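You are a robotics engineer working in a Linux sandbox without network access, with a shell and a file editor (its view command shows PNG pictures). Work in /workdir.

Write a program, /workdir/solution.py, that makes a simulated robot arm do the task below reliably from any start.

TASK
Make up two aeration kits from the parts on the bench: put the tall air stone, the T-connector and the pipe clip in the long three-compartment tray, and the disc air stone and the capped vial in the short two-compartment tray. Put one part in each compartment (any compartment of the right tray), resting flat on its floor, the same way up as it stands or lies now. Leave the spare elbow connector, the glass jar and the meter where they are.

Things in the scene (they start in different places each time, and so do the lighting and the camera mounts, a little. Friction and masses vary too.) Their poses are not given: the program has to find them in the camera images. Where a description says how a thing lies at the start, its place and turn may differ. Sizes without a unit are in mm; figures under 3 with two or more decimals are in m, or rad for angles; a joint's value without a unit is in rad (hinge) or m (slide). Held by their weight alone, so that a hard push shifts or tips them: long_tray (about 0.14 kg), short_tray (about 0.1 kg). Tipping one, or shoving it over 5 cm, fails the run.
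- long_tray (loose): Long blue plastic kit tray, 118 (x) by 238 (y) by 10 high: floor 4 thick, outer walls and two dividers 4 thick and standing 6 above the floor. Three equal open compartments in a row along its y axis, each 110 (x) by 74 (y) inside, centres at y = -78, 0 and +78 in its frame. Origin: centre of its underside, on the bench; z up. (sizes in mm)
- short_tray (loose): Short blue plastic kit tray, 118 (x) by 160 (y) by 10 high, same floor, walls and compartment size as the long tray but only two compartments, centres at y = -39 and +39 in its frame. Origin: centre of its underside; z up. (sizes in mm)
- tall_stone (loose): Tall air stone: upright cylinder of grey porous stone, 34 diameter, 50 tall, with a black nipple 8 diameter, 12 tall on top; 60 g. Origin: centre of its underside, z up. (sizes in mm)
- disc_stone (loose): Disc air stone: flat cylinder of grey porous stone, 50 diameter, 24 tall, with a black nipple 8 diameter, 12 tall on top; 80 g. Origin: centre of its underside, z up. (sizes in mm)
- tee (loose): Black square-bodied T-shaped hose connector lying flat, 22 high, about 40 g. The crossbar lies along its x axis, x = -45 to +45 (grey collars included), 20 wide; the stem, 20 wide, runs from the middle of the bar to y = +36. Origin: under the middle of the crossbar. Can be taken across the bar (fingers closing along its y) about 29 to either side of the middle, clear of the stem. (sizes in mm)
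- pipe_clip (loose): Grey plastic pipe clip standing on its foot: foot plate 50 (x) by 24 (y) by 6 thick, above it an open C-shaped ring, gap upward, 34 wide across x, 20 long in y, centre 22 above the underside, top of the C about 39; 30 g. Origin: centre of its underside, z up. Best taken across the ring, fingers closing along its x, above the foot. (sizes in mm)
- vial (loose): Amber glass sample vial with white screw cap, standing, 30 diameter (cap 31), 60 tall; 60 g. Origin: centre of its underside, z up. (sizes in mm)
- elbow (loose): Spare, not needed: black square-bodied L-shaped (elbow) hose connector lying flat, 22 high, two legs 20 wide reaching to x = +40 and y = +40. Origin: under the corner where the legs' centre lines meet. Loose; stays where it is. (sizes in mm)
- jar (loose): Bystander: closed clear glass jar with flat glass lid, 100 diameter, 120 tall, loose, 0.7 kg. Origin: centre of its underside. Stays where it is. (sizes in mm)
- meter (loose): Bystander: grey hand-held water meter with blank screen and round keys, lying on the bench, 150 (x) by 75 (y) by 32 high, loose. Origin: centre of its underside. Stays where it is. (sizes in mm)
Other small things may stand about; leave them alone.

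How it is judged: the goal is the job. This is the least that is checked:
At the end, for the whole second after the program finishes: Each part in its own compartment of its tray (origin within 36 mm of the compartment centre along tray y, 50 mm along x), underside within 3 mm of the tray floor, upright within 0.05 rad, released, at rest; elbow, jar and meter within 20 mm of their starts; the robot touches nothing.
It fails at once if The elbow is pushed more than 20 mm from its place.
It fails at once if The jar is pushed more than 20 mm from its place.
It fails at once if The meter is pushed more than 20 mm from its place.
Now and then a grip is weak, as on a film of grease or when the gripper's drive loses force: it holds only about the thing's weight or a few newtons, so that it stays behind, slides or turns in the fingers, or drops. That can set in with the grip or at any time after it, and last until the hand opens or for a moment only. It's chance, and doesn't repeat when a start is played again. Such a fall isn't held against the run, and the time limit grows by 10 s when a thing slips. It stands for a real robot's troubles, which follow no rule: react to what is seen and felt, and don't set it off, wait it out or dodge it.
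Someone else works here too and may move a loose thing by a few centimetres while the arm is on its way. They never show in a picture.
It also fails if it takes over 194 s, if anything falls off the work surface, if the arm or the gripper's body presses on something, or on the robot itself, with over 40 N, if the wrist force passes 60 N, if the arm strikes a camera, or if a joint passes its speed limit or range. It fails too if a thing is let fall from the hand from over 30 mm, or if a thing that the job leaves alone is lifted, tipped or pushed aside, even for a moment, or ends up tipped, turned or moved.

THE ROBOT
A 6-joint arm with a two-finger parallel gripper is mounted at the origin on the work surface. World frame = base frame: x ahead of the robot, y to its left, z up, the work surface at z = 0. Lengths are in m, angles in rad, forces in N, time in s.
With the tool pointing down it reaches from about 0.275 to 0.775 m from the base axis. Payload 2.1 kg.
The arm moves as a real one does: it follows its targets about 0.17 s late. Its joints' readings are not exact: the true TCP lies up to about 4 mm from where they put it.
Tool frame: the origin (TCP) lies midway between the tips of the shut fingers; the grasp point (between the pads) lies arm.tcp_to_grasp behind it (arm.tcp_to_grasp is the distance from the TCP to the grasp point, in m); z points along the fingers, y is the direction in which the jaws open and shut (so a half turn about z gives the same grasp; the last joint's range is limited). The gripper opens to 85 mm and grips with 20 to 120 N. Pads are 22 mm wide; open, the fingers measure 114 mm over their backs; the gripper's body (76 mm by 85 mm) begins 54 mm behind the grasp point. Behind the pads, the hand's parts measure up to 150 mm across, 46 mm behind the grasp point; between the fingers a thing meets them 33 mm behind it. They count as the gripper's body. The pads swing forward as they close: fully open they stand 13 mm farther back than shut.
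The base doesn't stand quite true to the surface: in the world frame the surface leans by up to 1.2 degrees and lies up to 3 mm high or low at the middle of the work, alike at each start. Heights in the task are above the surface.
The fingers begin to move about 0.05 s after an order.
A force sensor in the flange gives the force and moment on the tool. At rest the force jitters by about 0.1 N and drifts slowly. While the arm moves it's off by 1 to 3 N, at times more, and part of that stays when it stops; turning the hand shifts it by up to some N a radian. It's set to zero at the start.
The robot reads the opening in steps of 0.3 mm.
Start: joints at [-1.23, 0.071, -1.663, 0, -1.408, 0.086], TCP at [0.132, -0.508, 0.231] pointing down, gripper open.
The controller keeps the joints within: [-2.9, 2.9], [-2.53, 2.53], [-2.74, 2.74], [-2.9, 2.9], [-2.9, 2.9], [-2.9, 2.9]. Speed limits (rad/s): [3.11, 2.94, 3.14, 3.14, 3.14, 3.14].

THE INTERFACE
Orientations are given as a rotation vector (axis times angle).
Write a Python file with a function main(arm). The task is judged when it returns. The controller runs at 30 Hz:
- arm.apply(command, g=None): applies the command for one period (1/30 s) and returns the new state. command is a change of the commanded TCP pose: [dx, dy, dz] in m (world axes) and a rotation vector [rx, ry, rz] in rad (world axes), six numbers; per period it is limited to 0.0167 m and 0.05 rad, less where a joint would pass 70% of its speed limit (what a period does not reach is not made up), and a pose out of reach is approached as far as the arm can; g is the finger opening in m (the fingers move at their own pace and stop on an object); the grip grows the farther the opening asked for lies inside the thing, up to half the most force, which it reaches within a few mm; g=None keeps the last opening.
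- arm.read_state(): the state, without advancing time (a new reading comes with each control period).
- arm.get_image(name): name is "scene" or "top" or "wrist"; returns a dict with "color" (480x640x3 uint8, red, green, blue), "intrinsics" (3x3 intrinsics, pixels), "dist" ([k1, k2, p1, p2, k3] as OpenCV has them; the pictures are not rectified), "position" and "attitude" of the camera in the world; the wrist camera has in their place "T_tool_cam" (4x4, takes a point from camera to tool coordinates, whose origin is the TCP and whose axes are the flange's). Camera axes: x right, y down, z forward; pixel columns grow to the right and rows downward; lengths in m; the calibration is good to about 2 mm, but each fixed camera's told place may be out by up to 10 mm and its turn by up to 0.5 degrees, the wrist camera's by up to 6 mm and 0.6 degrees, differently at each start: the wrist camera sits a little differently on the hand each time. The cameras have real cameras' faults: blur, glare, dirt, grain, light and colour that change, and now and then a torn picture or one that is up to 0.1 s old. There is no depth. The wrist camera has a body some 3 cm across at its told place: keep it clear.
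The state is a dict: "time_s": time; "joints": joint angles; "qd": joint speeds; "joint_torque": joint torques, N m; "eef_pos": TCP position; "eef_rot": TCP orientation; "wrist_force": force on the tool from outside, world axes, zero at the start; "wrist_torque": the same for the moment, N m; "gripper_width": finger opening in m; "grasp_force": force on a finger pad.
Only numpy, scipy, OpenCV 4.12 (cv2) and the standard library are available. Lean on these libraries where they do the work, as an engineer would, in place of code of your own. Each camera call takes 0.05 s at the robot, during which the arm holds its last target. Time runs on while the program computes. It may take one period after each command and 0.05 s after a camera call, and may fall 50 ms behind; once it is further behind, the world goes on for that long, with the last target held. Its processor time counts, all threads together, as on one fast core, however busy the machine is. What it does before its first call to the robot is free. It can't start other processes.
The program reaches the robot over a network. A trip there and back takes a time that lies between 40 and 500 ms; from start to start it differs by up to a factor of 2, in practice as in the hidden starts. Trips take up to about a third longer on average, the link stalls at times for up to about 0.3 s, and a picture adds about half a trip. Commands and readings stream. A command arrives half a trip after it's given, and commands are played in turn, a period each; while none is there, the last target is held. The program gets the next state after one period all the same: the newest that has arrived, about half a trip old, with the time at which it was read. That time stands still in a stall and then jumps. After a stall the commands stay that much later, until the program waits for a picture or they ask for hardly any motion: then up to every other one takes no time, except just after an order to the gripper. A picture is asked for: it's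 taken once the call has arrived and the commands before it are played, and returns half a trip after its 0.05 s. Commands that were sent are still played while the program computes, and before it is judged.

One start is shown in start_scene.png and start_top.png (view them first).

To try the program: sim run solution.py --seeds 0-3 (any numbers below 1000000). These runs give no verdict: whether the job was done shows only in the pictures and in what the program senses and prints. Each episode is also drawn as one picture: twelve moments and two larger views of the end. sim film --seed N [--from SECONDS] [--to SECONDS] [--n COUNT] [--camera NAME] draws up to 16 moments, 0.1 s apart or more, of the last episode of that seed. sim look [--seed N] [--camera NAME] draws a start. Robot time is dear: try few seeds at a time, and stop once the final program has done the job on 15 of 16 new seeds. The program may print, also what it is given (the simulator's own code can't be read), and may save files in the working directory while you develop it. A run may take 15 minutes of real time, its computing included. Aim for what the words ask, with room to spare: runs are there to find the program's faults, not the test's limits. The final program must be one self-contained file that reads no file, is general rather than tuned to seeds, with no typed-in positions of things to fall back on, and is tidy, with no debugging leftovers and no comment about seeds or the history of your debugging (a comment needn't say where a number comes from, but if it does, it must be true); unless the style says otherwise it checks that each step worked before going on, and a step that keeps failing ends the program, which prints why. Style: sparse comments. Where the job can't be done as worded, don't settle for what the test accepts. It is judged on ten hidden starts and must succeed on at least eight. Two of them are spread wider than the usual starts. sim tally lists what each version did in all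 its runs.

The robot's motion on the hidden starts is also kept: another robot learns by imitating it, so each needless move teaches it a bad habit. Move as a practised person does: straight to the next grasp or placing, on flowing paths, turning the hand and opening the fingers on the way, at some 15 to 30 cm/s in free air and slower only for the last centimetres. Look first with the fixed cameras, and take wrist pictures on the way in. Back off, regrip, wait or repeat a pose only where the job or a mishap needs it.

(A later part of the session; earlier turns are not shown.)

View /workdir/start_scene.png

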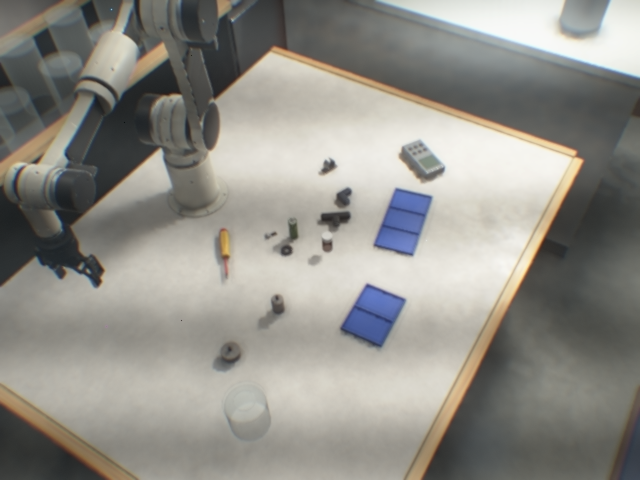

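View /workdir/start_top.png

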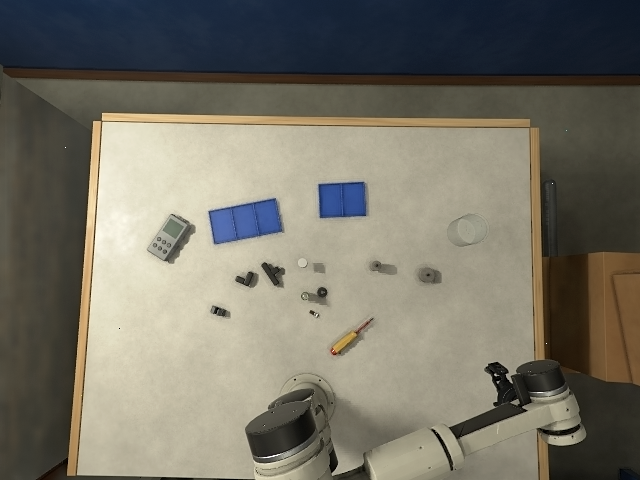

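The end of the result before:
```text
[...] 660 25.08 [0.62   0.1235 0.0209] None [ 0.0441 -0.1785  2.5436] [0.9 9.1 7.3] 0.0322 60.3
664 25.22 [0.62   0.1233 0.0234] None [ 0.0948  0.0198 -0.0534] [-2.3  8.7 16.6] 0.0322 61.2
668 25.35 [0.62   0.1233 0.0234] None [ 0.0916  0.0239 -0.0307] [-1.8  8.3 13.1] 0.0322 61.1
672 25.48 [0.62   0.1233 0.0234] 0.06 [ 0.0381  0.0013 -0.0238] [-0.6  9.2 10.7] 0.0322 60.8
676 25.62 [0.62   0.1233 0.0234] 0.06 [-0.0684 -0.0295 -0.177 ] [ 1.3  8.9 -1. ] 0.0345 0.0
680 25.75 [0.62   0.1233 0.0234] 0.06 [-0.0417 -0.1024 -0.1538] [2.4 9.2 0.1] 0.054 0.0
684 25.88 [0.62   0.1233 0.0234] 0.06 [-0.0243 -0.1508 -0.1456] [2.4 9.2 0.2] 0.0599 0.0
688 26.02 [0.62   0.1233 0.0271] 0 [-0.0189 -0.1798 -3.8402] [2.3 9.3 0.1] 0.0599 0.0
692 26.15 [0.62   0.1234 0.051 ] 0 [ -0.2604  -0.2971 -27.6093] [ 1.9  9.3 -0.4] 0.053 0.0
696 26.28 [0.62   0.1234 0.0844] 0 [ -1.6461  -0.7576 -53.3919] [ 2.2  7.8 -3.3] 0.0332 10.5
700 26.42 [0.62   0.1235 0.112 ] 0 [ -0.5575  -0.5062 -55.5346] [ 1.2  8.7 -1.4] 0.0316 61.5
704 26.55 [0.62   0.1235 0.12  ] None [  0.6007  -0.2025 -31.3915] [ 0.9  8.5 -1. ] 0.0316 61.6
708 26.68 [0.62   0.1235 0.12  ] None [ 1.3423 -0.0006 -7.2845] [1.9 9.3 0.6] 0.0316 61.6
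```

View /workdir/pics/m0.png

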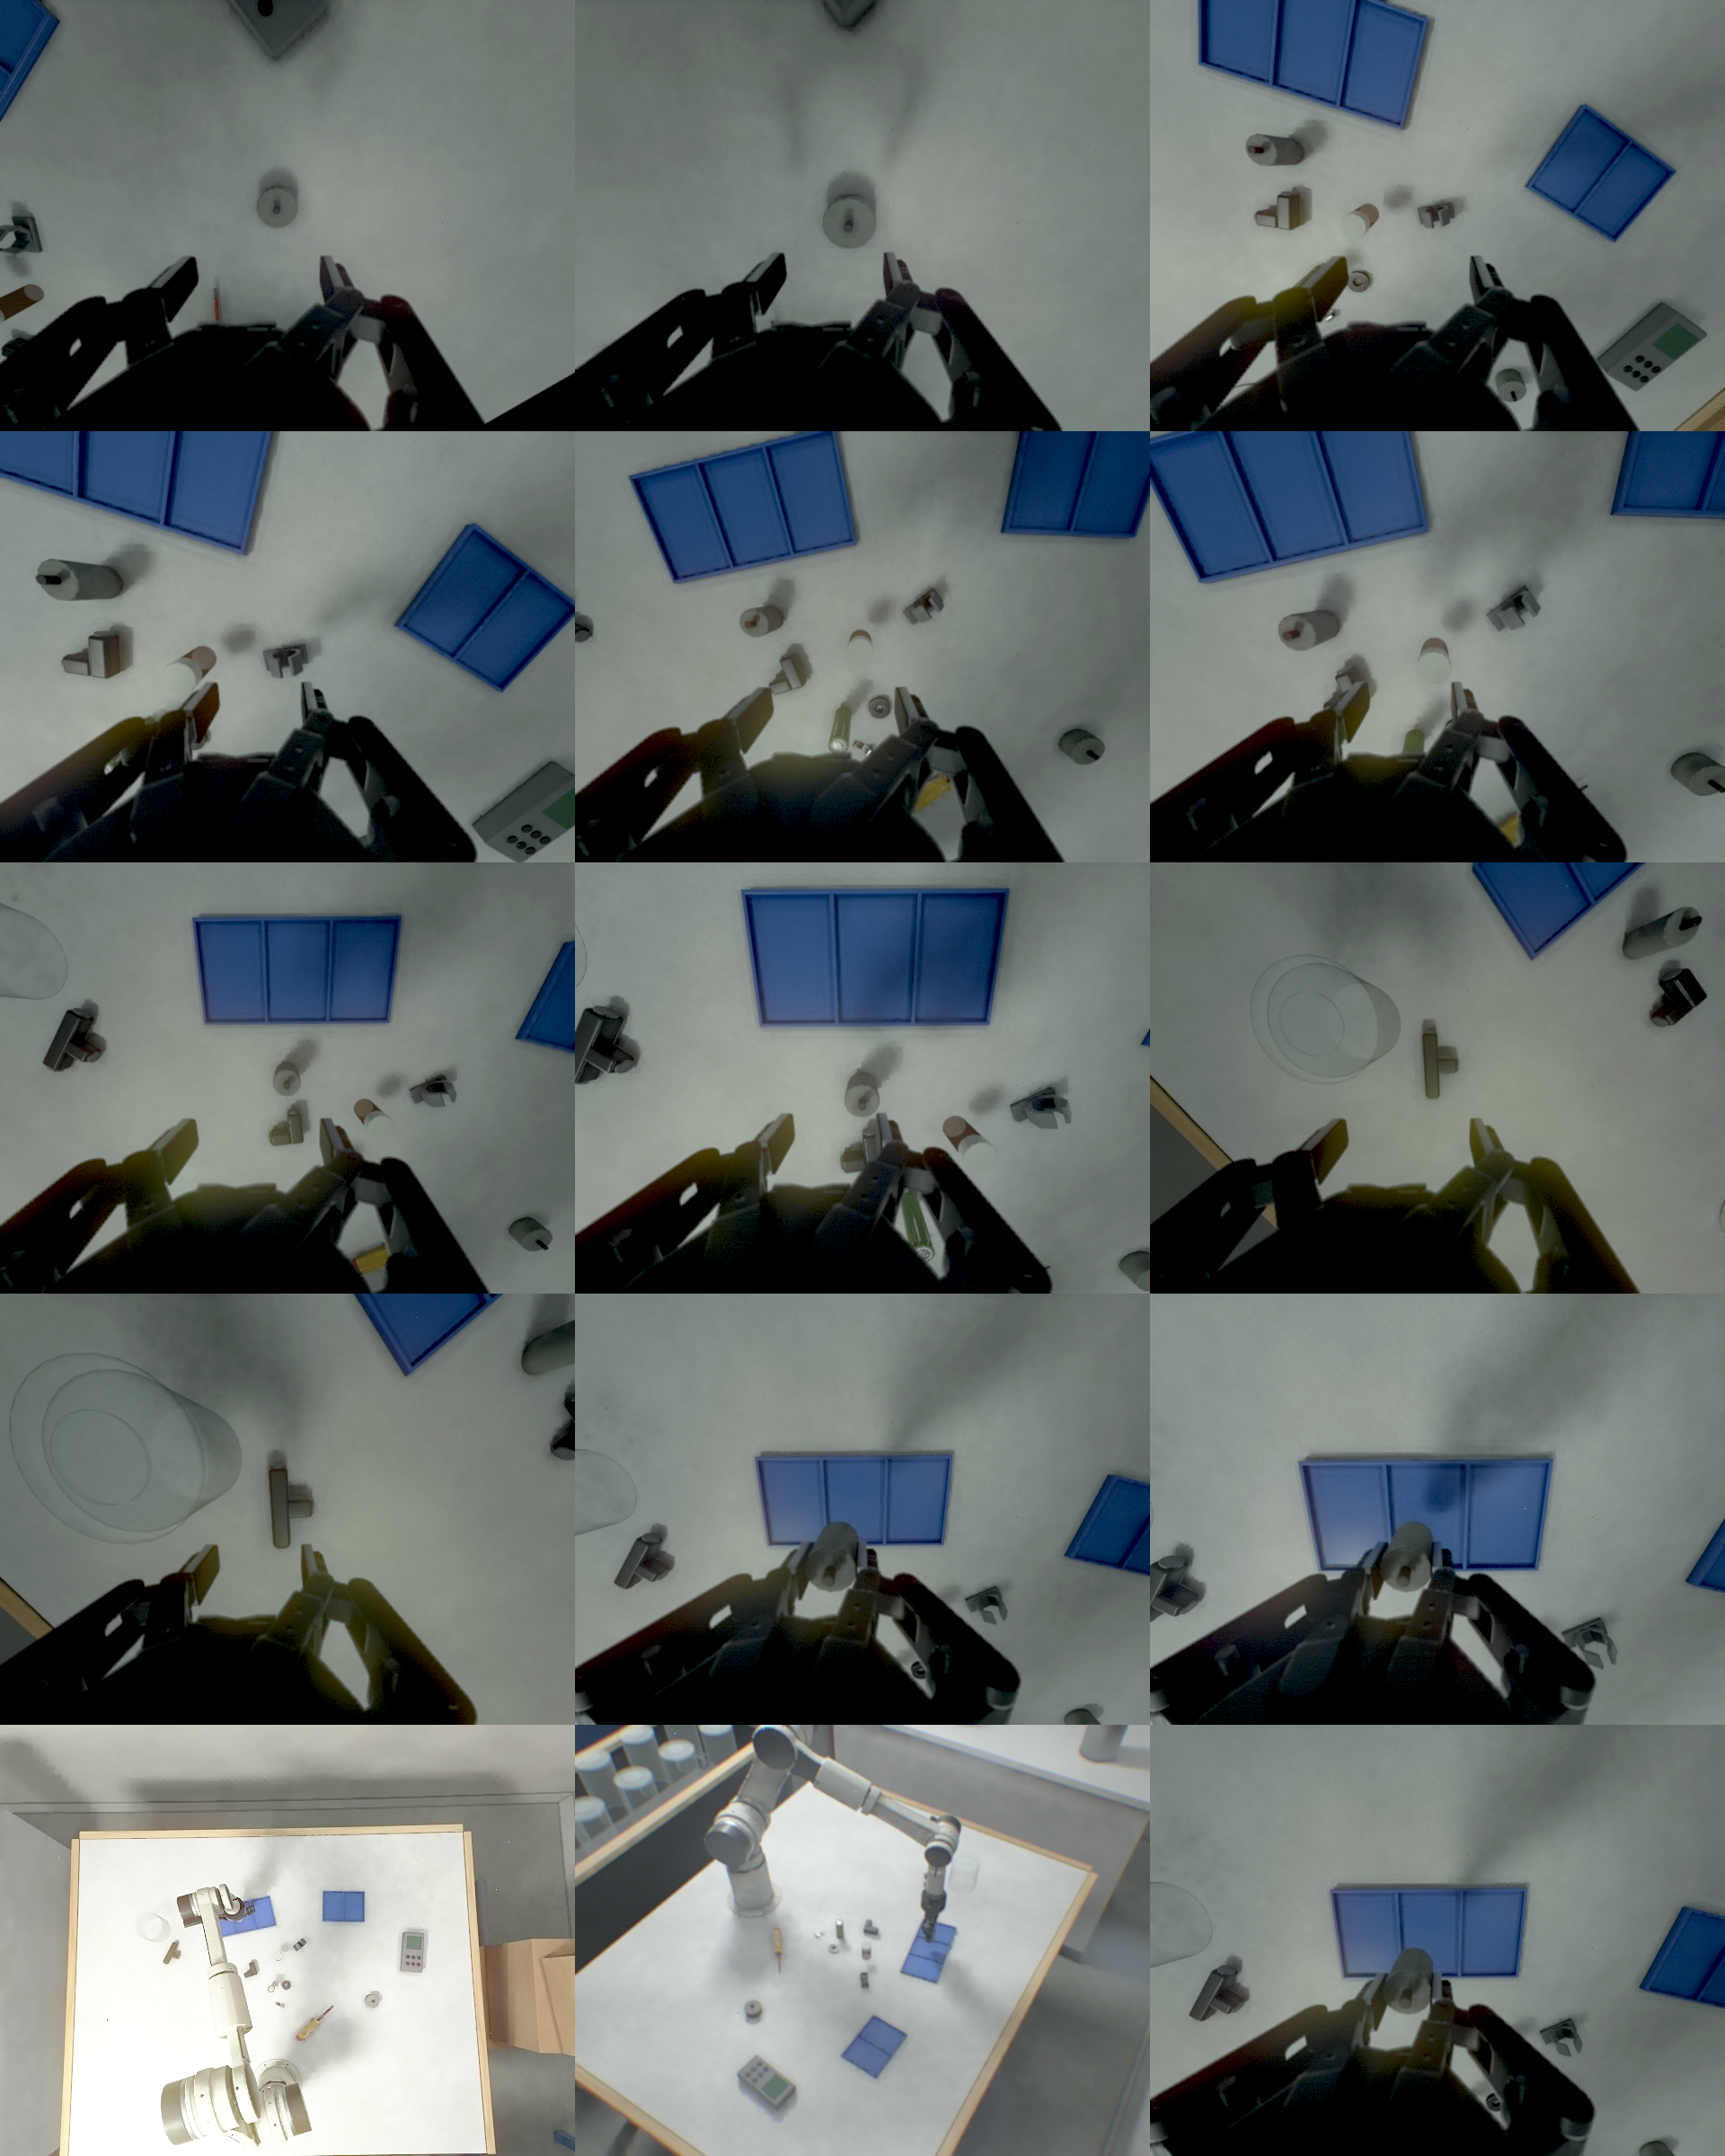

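```bash
cd /workdir; python - <<'E'
import pickle,cv2,numpy as np
log,ims=pickle.load(open('data/ex.pkl','rb'))
k=640/575
def crop(i,u,v,h=50):
    u=int((u%575)*k);v=int((v%431.2)*k); im=cv2.copyMakeBorder(ims[3+i][1]['color'][...,::-1],h,h,h,h,0)[v:v+2*h,u:u+2*h].astype('f4')
    im=(255*np.clip(im/np.percentile(im,99),0,1)**.7).astype('u1')
    return cv2.resize(im,(400,400),interpolation=cv2.INTER_CUBIC)
o=[crop(1,848,215),crop(3,285,660),crop(3,80,580),crop(3,95,655),crop(5,1435,660),crop(5,1515,608),crop(7,1040,1105),crop(7,968,1135),crop(7,610,1045),crop(9,288,1505,60),crop(8,1680,995),crop(11,1590,1640),crop(0,185,280),crop(0,335,280),crop(7,915,1220),crop(6,75,1040)]
cv2.imwrite('pics/m0.png',np.vstack([np.hstack(o[j:j+4]) for j in (0,4,8,12)]))
for n,im,s0,s1 in ims: print(n,s0['time_s'],s1['time_s'])
o=[pickle.load(open(f'data/s{i}.pkl','rb'))['im'][4][1]['color'][260:400,140:440,::-1].astype('f4') for i in range(24)]
o=[cv2.resize((255*np.clip(i/np.percentile(i,99),0,1)**.7).astype('u1'),None,fx=1.5,fy=1.5) for i in o]
cv2.imwrite('pics/m1.png',np.vstack([np.hstack(o[j:j+4]) for j in range(0,24,4)]))
print(np.array([pickle.load(open(f'data/s{i}.pkl','rb'))['im'][4][1]['T_tool_cam'][:3,3] for i in range(24)]).round(4).T)
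E
```

View /workdir/pics/m0.png

View /workdir/pics/m1.png

```text
top 0.0 0.1333
scene 0.1333 0.3083
wrist 0.3083 0.4917
wrist 2.2583 2.4417
wrist 3.2083 3.3917
wrist 6.1917 6.375
wrist 7.1417 7.325
wrist 8.6583 8.8417
wrist 9.6083 9.7917
wrist 11.325 11.5083
wrist 12.275 12.4583
wrist 14.925 15.1083
wrist 15.875 16.0583
wrist 21.2583 21.4417
wrist 22.2083 22.3917
top 22.3917 22.575
scene 22.575 22.75
wrist 26.7833 26.9667
[[ 0.0729  0.0729  0.0729  0.0729  0.0729  0.0729  0.0729  0.0729  0.0729
   0.0729  0.0729  0.0729  0.0729  0.0729  0.0729  0.0729  0.0729  0.0729
   0.0729  0.0729  0.0729  0.0729  0.0729  0.0729]
 [ 0.0175  0.0176  0.0175  0.0175  0.0175  0.0175  0.0175  0.0175  0.0175
   0.0175  0.0175  0.0175  0.0175  0.0175  0.0175  0.0175  0.0175  0.0175
   0.0175  0.0175  0.0175  0.0175  0.0175  0.0175]
 [-0.1412 -0.1412 -0.1412 -0.1412 -0.1412 -0.1412 -0.1412 -0.1412 -0.1412
  -0.1412 -0.1412 -0.1412 -0.1412 -0.1412 -0.1412 -0.1412 -0.1412 -0.1412
  -0.1412 -0.1412 -0.1412 -0.1412 -0.1412 -0.1412]]
```

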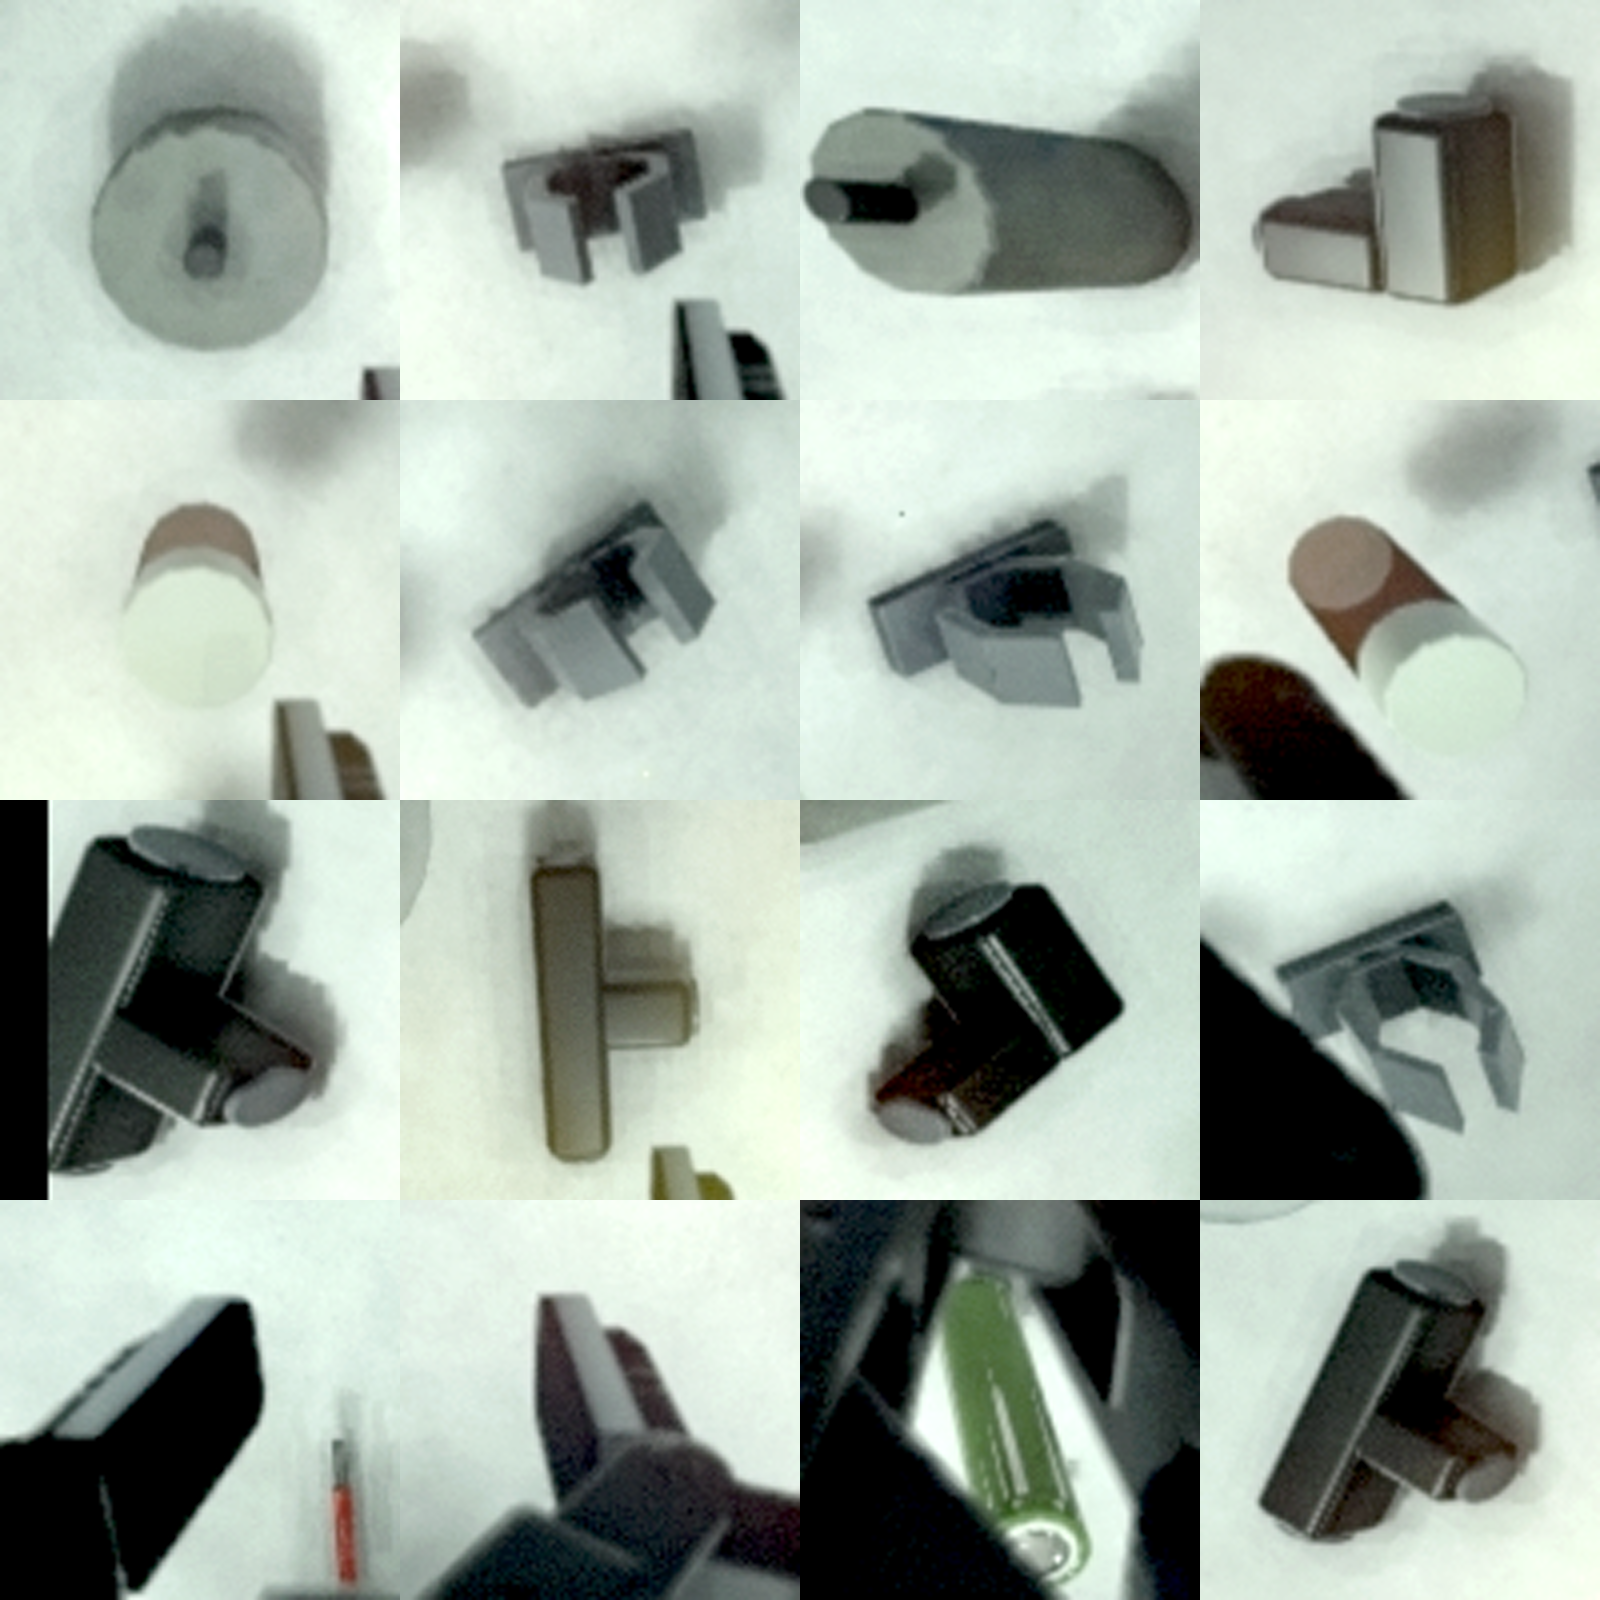

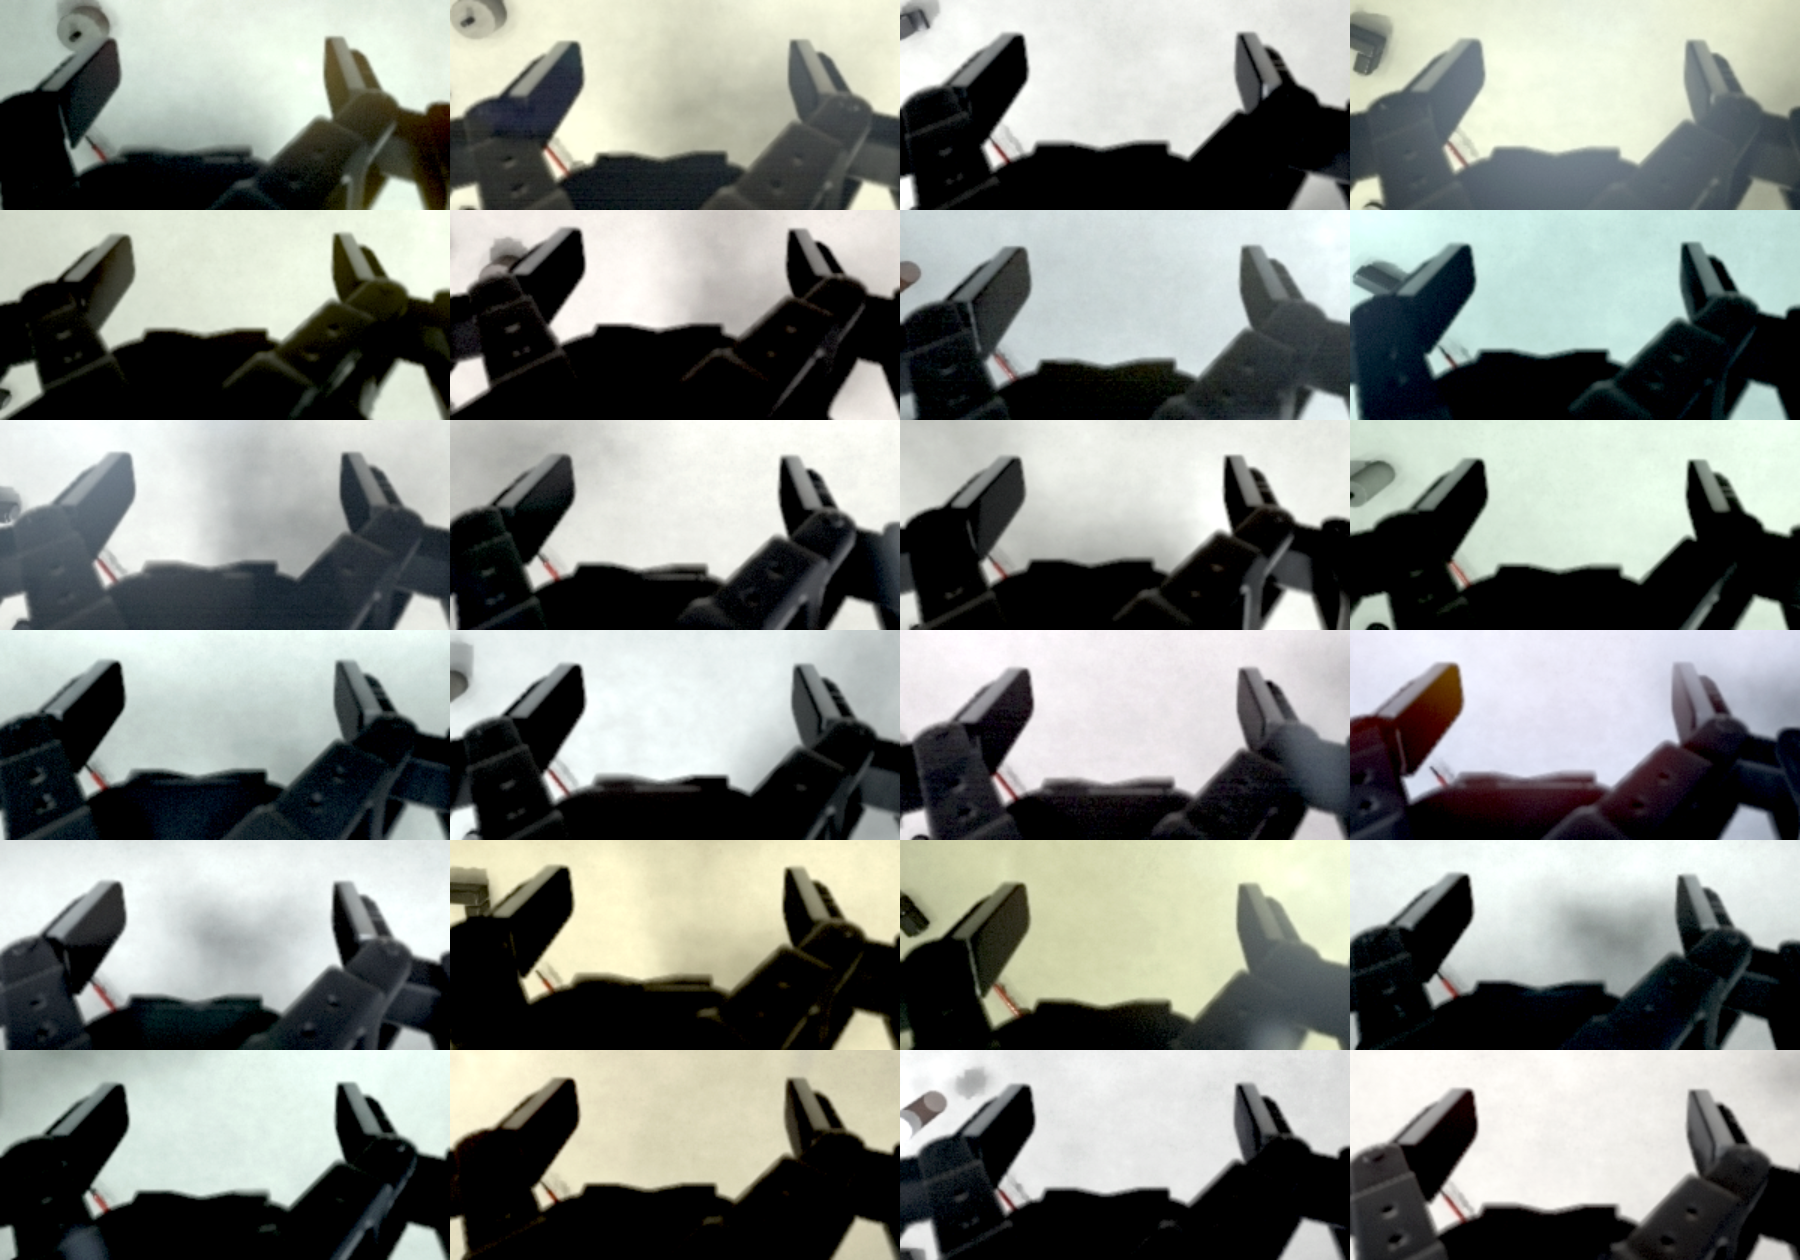

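```bash
cd /workdir; cat > dev/vis.py <<'E'
import itertools
from dataclasses import dataclass

import cv2
import numpy as np
from scipy.spatial.transform import Rotation as Rot

cv2.setNumThreads(1)
MM = 1e-3
BENCH_PLANE = (0.006, -0.018, 0.007)


def bench_z(xy):
    return BENCH_PLANE[0] + BENCH_PLANE[1] * xy[0] + BENCH_PLANE[2] * xy[1]


def rot_z(a):
    c, s = np.cos(a), np.sin(a)
    return np.array([[c, -s, 0], [s, c, 0], [0, 0, 1]])


def wrap(a, period=2 * np.pi):
    return (a + period / 2) % period - period / 2


# ---------------------------------------------------------------- shapes (in mm)

GREY, BLACK, SLATE = (.55, .55, .55), (.22, .22, .22), (.42, .42, .44)
WHITE, AMBER, GLASS = (1.15, 1.15, 1.15), (.78, .55, .45), (.9, .92, .92)
BLUE, GREEN = (.25, .35, .8), (.3, .45, .3)


def prism(outline, z0, z1, colour, side=0.7, turn=np.eye(3), shift=(0, 0, 0)):
    """Faces (corners, normal, colour, shade when not facing up) of an extruded convex outline."""
    low, high = (np.c_[outline, np.full(len(outline), z)] @ turn.T + shift for z in (z0, z1))
    centre = (low + high).mean(0) / 2
    quads = [np.array([low[i - 1], low[i], high[i], high[i - 1]]) for i in range(len(low))]
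    faces = []
    for f in [low, high] + quads:
        n = np.cross(f[1] - f[0], f[2] - f[1])
        n *= np.sign(n @ (f.mean(0) - centre)) / np.linalg.norm(n)
        faces.append((f * MM, n, colour, side))
    return faces


def box(x0, x1, y0, y1, z0, z1, colour, **kw):
    return prism(np.array([[x0, y0], [x1, y0], [x1, y1], [x0, y1]]), z0, z1, colour, **kw)


def cylinder(diameter, z0, z1, colour, **kw):
    a = np.arange(16) * np.pi / 8
    return prism(diameter / 2 * np.c_[np.cos(a), np.sin(a)], z0, z1, colour, **kw)


def clip_faces():
    faces = box(-25, 25, -12, 12, 0, 6, SLATE)
    for k in range(1, 8):
        turn = Rot.from_euler("y", k * np.pi / 4).as_matrix()
        faces += box(-7, 7, -10, 10, 13.5, 17, SLATE, side=0.55, turn=turn, shift=(0, 0, 22))
    return faces


def tray_faces(cells):
    half = 39 * cells + 2
    faces = box(-59, 59, -half, half, 0, 4, BLUE)
    for y in np.linspace(2 - half, half - 2, cells + 1):
        faces += box(-59, 59, y - 2, y + 2, 4, 10, BLUE)
    return faces + box(-59, -55, -half, half, 4, 10, BLUE) + box(55, 59, -half, half, 4, 10, BLUE)


class Shape:
    def __init__(self, faces, period):
        faces = sorted(faces, key=lambda f: f[0][:, 2].mean())
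        self.faces, self.period = faces, period
        self.points = np.vstack([f[0] for f in faces])
        ends = np.cumsum([0] + [len(f[0]) for f in faces])
        self.spans = list(zip(ends[:-1], ends[1:]))
        self.normals = np.array([f[1] for f in faces])
        self.anchors = self.points[ends[:-1]]
        self.colours = [tuple(160 * np.array(c) * (side + (1 - side) * max(n[2], 0))) for _, n, c, side in faces]
        self.height = self.points[:, 2].max()
        self.radius = np.linalg.norm(self.points[:, :2], axis=1).max()

    def yaws(self, step):
        return np.arange(0, self.period - 1e-6, step) if self.period else np.zeros(1)


SHAPES = {
    "tall_stone": Shape(cylinder(34, 0, 50, GREY) + cylinder(8, 50, 62, BLACK), 0),
    "disc_stone": Shape(cylinder(50, 0, 24, GREY) + cylinder(8, 24, 36, BLACK), 0),
    "vial": Shape(cylinder(30, 0, 48, AMBER) + cylinder(31, 48, 60, WHITE), 0),
    "tee": Shape(box(-43, 43, -10, 10, 0, 22, BLACK) + box(-10, 10, 10, 35, 0, 22, BLACK), 2 * np.pi),
    "pipe_clip": Shape(clip_faces(), np.pi),
    "elbow": Shape(box(-10, 38, -10, 10, 0, 22, BLACK) + box(-10, 10, 10, 38, 0, 22, BLACK), 2 * np.pi),
    "meter": Shape(box(-75, 75, -37.5, 37.5, 0, 32, SLATE), np.pi),
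    "jar": Shape(cylinder(100, 0, 120, GLASS, side=1), 0),
    "long_tray": Shape(tray_faces(3), np.pi),
    "short_tray": Shape(tray_faces(2), np.pi),
}


# ---------------------------------------------------------------- vision

@dataclass
class Pose:
    xy: np.ndarray
    yaw: float = 0.0
    score: float = 0.0


class View:
    """A picture, divided by the local bench colour, with its camera's pose."""

    def __init__(self, shot, centre, axes, blur, window):
        self.K, self.dist = shot["intrinsics"], shot["dist"]
        self.centre, self.axes, self.blur = np.array(centre), axes, blur
        self.raw = shot["color"]
        small = cv2.resize(self.raw, None, fx=.25, fy=.25, interpolation=cv2.INTER_AREA)
        bench = cv2.morphologyEx(cv2.medianBlur(small, 5), cv2.MORPH_CLOSE, np.ones((window, window)))
        bench = cv2.resize(cv2.blur(bench.astype("f4"), (3, 3)), self.raw.shape[1::-1])
        self.image = (self.raw + np.float32(2)) / (bench + 2)
        self.valid = np.ones(self.raw.shape[:2], "f4")

    def project(self, points):
        p = (points - self.centre) @ self.axes
        p = p[..., :2] / np.maximum(p[..., 2:], 1e-3)
        p *= 1 + self.dist[0] * (p * p).sum(-1, keepdims=True)
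        return p * self.K.diagonal()[:2] + self.K[:2, 2]

    def rectify(self, xy, z, half, res):
        """The picture laid on a level plane: rows run along x, columns along y."""
        i, j = np.meshgrid(*(np.arange(-h, h + 1) * res for h in half), indexing="ij")
        uv = self.project(np.dstack([xy[0] + i, xy[1] + j, np.full(i.shape, z)])).astype("f4")
        return (cv2.remap(self.image, uv, None, cv2.INTER_LINEAR, borderMode=cv2.BORDER_REPLICATE),
                cv2.remap(self.valid, uv, None, cv2.INTER_LINEAR))


def draw(shape, eye, yaw, half, res):
    """The shape as seen from eye (relative to its origin), laid on the plane at its mid-height."""
    turn = rot_z(yaw)
    p = shape.points @ turn.T
    p = eye[:2] + (p[:, :2] - eye[:2]) * (eye[2] - shape.height / 2) / (eye[2] - p[:, 2:])
    p = np.rint(((p[:, ::-1] / res + half) * 3 + 1) * 16).astype("i4")
    size = 2 * half + 1
    canvas = np.full((3 * size, 3 * size, 4), (160, 160, 160, 0), "u1")
    facing = ((eye @ turn - shape.anchors) * shape.normals).sum(1) > 0
    for k in np.flatnonzero(facing):
        a, b = shape.spans[k]
        cv2.fillConvexPoly(canvas, p[a:b], (*shape.colours[k], 160), cv2.LINE_8, 4)
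    canvas = cv2.resize(canvas, (size, size), interpolation=cv2.INTER_AREA).astype("f4") / 160
    return canvas[..., :3], canvas[..., 3]

P=dict(eps=.03,pw=.5,wl=.5,wc=1.5,floor=.02,pad=1.6)
def features(image, sigma):
    image = cv2.GaussianBlur(image, (0, 0), sigma)
    red, green, blue = cv2.split(image)
    grey = (red + green + blue) / 3
    gx, gy = cv2.Sobel(grey, -1, 1, 0, scale=1 / 8), cv2.Sobel(grey, -1, 0, 1, scale=1 / 8)
    gain = (gx * gx + gy * gy + P['eps'] ** 2) ** (-P['pw']/2)
    return cv2.merge([gx * gain, gy * gain, P['wl'] * (grey - 1), P['wc'] * (red - green)])


def score_maps(view, shape, xy, yaws, reach, res, lift=0.0):
    """Correlation of the drawn shape with the picture, for each yaw and each shift up to reach."""
    z = bench_z(xy) + lift
    eye = view.centre - [*xy, z]
    slant = np.hypot(*eye[:2]) / (eye[2] - shape.height)
    half = int((shape.radius * eye[2] / (eye[2] - shape.height / 2) + slant * shape.height / 2) / res) + 5
    image, valid = view.rectify(xy, z + shape.height / 2, half + np.rint(np.array(reach) / res).astype(int), res)
    seen = features(image, 0.6) * valid[..., None]
    energy = (seen * seen).sum(2) + P['floor'] ** 2
    maps = []
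    for yaw in yaws:
        drawn, cover = draw(shape, eye, yaw, half, res)
        mask = np.minimum(cv2.GaussianBlur(cover, (0, 0), P['pad']) * 5, 1)
        model = features(drawn, max(0.7, view.blur / res))
        weighted = model * mask[..., None]
        maps.append(cv2.matchTemplate(seen, weighted, cv2.TM_CCORR)
                    / np.sqrt(np.maximum(cv2.matchTemplate(energy, mask, cv2.TM_CCORR), 1e-6) * (weighted * model).sum()))
    return np.array(maps)


def joint_maps(views, shape, xy, yaws, reach, res, lift=0.0):
    """Mean score; all views but the first may be off by a few mm."""
    maps = [score_maps(v, shape, xy, yaws, reach, res, lift) for v in views]
    slack = np.ones((2 * round(4 * MM / res) + 1,) * 2)
    return np.mean([maps[0]] + [[cv2.dilate(m, slack) for m in other] for other in maps[1:]], axis=0)


def summit(maps, xy, yaws, res):
    """The best pose in a score volume, interpolated between its cells."""
    index = np.array(np.unravel_index(maps.argmax(), maps.shape))
    top, fine = maps[tuple(index)], index.astype(float)
    for axis, step in enumerate(np.eye(3, dtype=int)):
        if 0 < index[axis] < maps.shape[axis] - 1:
            a, b = maps[tuple(index - step)], maps[tuple(index + step)]
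            fine[axis] += (b - a) / (2 * (2 * top - a - b) + 1e-9)
    return Pose(xy + (fine[1:] - np.array(maps.shape[1:]) // 2) * res,
                np.interp(fine[0], np.arange(len(yaws)), yaws), float(top))


def refine(views, shape, pose, reach, res, turn=0.12, lift=0.0):
    yaws = pose.yaw + turn * np.arange(-2, 3) if shape.period else [0.0]
    return summit(joint_maps(views, shape, pose.xy, yaws, (reach, reach), res, lift), pose.xy, yaws, res)


def peaks(views, shape, xy, reach, res, count, yaws=None, lift=0.0):
    yaws = shape.yaws(0.35) if yaws is None else yaws
    maps = joint_maps(views, shape, xy, yaws, reach, res, lift)
    best = maps.max(0)
    i, j = np.nonzero(best == cv2.dilate(best, np.ones((2 * int(12 * MM / res) + 1,) * 2)))
    return [Pose(xy + (np.array([i[k], j[k]]) - np.array(best.shape) // 2) * res,
                 yaws[maps[:, i[k], j[k]].argmax()], float(best[i[k], j[k]]))
            for k in np.argsort(-best[i, j])[:count]]


def fixed_view(shot, blur):
    return View(shot, shot["position"], Rot.from_rotvec(shot["attitude"]).as_matrix(), blur, 13)


def blueness(view):
    red, green, blue = cv2.split(cv2.GaussianBlur(view.raw.astype("f4"), (0, 0), 0.8) + 4)
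    level = np.log(blue / red)
    return level - np.median(level[::8, ::8][(red + green)[::8, ::8] > np.median((red + green)[::8, ::8])])

def find_trays(view):
    res, centre, half = 2 * MM, np.array([0.53, 0.0]), (165, 300)
    i, j = np.meshgrid(*(np.arange(-h, h + 1) * res for h in half), indexing="ij")
    x, y = centre[0] + i, centre[1] + j
    uv = view.project(np.dstack([x, y, bench_z((x, y)) + 6 * MM])).astype("f4")
    blue = cv2.remap(blueness(view), uv, None, cv2.INTER_LINEAR)
    found = {}
    for level in np.percentile(blue, 98) * np.array([0.5, 0.35, 0.25, 0.65]):
        mask = cv2.morphologyEx((blue > level).astype("u1"), cv2.MORPH_OPEN, np.ones((7, 7)))
        for contour in cv2.findContours(mask, cv2.RETR_EXTERNAL, cv2.CHAIN_APPROX_SIMPLE)[0]:
            (col, row), (w, h), angle = cv2.minAreaRect(contour)
            yaw = wrap(-np.radians(angle) + (0 if w > h else np.pi / 2), np.pi)
            for name, length in (("long_tray", 0.238), ("short_tray", 0.160)):
                misfit = abs(max(w, h) * res - length) + abs(min(w, h) * res - 0.118)
                if misfit < 0.03 and (name not in found or -misfit > found[name].score):
                    found[name] = Pose(centre + (np.array([row, col]) - half) * res, yaw, -misfit)
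    return found
E
cat > dev/t1.py <<'E'
import sys,pickle,time; sys.path.insert(0,'dev')
from vis import *
np.set_printoptions(precision=3,suppress=True,linewidth=160)
def load(i):
    d=pickle.load(open(f'data/s{i}.pkl','rb'))
    return fixed_view(d['im'][0][1],2*MM),fixed_view(d['im'][1][1],3.5*MM)
for i in range(24):
    t,s=load(i); a,b=find_trays(t),find_trays(s)
    print(i,[(n[0],a[n].xy,round(a[n].yaw,2),round(a[n].score*1e3),(a[n].xy-b[n].xy)*1e3 if n in b else None,round(b[n].score*1e3) if n in b else 0) for n in sorted(a)])
E
python dev/t1.py | sed 's/array//g;s/np.float64//g'
```

```text
0 [('l', ([0.62 , 0.132]), (0.2), -2, ([-12.539,  11.692]), -4), ('s', ([ 0.653, -0.255]), (-0.03), -3, ([-13.706,  15.275]), -3)]
1 [('l', ([ 0.66 , -0.198]), (-0.22), -1, ([15.396, -8.312]), -2), ('s', ([0.555, 0.275]), (0.08), -2, ([ 18.866, -16.865]), -6)]
2 [('l', ([0.656, 0.26 ]), (0.02), -4, ([-0.926, -6.536]), -3), ('s', ([ 0.656, -0.18 ]), (-0.15), -3, ([ 0.222, -4.27 ]), -3)]
3 [('l', ([ 0.667, -0.118]), (-0.18), -4, ([ 14.327, -10.573]), -3), ('s', ([0.652, 0.216]), (-0.2), -2, ([ 13.731, -15.346]), -4)]
4 [('l', ([ 0.63 , -0.173]), (-0.18), -2, ([ 4.343, -2.348]), -2), ('s', ([0.637, 0.13 ]), (-0.15), -4, ([ 6.558, -7.901]), -3)]
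5 [('l', ([0.599, 0.219]), (-0.1), -1, ([4.393, 2.36 ]), -10), ('s', ([ 0.585, -0.105]), (-0.2), -3, ([1.03 , 8.188]), -4)]
6 [('l', ([ 0.657, -0.098]), (-0.05), -1, ([-3.732, -7.103]), -4), ('s', ([0.598, 0.165]), (-0.07), -2, ([-2.894, -8.752]), -3)]
7 [('l', ([0.521, 0.278]), (-0.11), -4, ([  3.115, -14.253]), -3), ('s', ([ 0.669, -0.128]), (0.14), -3, ([ 6.205, -8.868]), -2)]
8 [('l', ([0.657, 0.309]), (0.12), -2, ([ 16.216, -13.743]), -8), ('s', ([ 0.585, -0.112]), (0.18), -2, ([14.144, -4.45 ]), -3)]
9 [('l', ([ 0.608, -0.236]), (0.12), -1, ([-16.431,   6.446]), -1), ('s', ([0.66 , 0.097]), (-0.06), -3, ([-16.445,   8.494]), -4)]
10 [('l', ([ 0.643, -0.158]), (-0.16), -4, ([-9.077, -9.566]), -3), ('s', ([0.629, 0.107]), (0.14), -4, ([ -8.754, -12.615]), -4)]
11 [('l', ([ 0.618, -0.176]), (-0.2), -2, ([-0.875,  8.522]), -2), ('s', ([0.618, 0.192]), (-0.17), -3, ([-1.022,  8.487]), -2)]
12 [('l', ([0.588, 0.272]), (-0.15), -3, ([-10.503,  16.923]), -4), ('s', ([ 0.701, -0.125]), (-0.17), -4, ([-9.703, 15.127]), -3)]
13 [('l', ([0.634, 0.207]), (-0.11), -3, ([7.124, 6.916]), -5), ('s', ([ 0.631, -0.095]), (-0.22), -1, ([7.788, 7.047]), -2)]
14 [('l', ([0.555, 0.281]), (0.17), -2, ([ 3.645, -9.543]), -7), ('s', ([ 0.613, -0.103]), (0.1), -5, ([ 3.139, -4.386]), -3)]
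15 [('l', ([ 0.675, -0.126]), (-0.2), -2, ([-3.161,  1.963]), -3), ('s', ([0.689, 0.195]), (-0.07), -3, ([-4.477, -0.68 ]), -5)]
16 [('l', ([0.591, 0.266]), (-0.07), -4, ([-11.78 , -18.964]), -5), ('s', ([ 0.646, -0.102]), (0.16), -2, ([-12.371, -16.896]), -4)]
17 [('l', ([ 0.644, -0.244]), (-0.06), -1, ([-17.438,  10.18 ]), -2), ('s', ([0.696, 0.091]), (0.05), -1, ([-16.295,   6.095]), -4)]
18 [('l', ([0.678, 0.238]), (-0.19), -2, ([-12.182,  -1.492]), -3), ('s', ([ 0.692, -0.124]), (0.0), -2, ([-10.935,   2.035]), -3)]
19 [('l', ([0.66 , 0.189]), (-0.19), -3, ([19.166,  3.992]), -4), ('s', ([ 0.658, -0.098]), (0.02), -1, ([19.098,  7.294]), -2)]
20 [('l', ([0.606, 0.158]), (0.0), -4, ([-12.,  -2.]), -4), ('s', ([ 0.699, -0.166]), (0.22), -1, ([-8.537, -2.496]), -3)]
21 [('l', ([ 0.605, -0.24 ]), (-0.18), -4, ([8.845, 4.777]), -2), ('s', ([0.688, 0.229]), (-0.18), -4, ([ 9.853, -2.104]), -3)]
22 [('l', ([0.597, 0.277]), (0.06), -3, ([  7.543, -10.197]), -1), ('s', ([ 0.637, -0.203]), (0.15), -2, ([ 6.869, -8.206]), -3)]
23 [('l', ([ 0.686, -0.184]), (-0.19), -2, ([ -2.552, -11.772]), 0), ('s', ([0.651, 0.07 ]), (-0.13), -3, ([  0.259, -14.103]), -2)]
```

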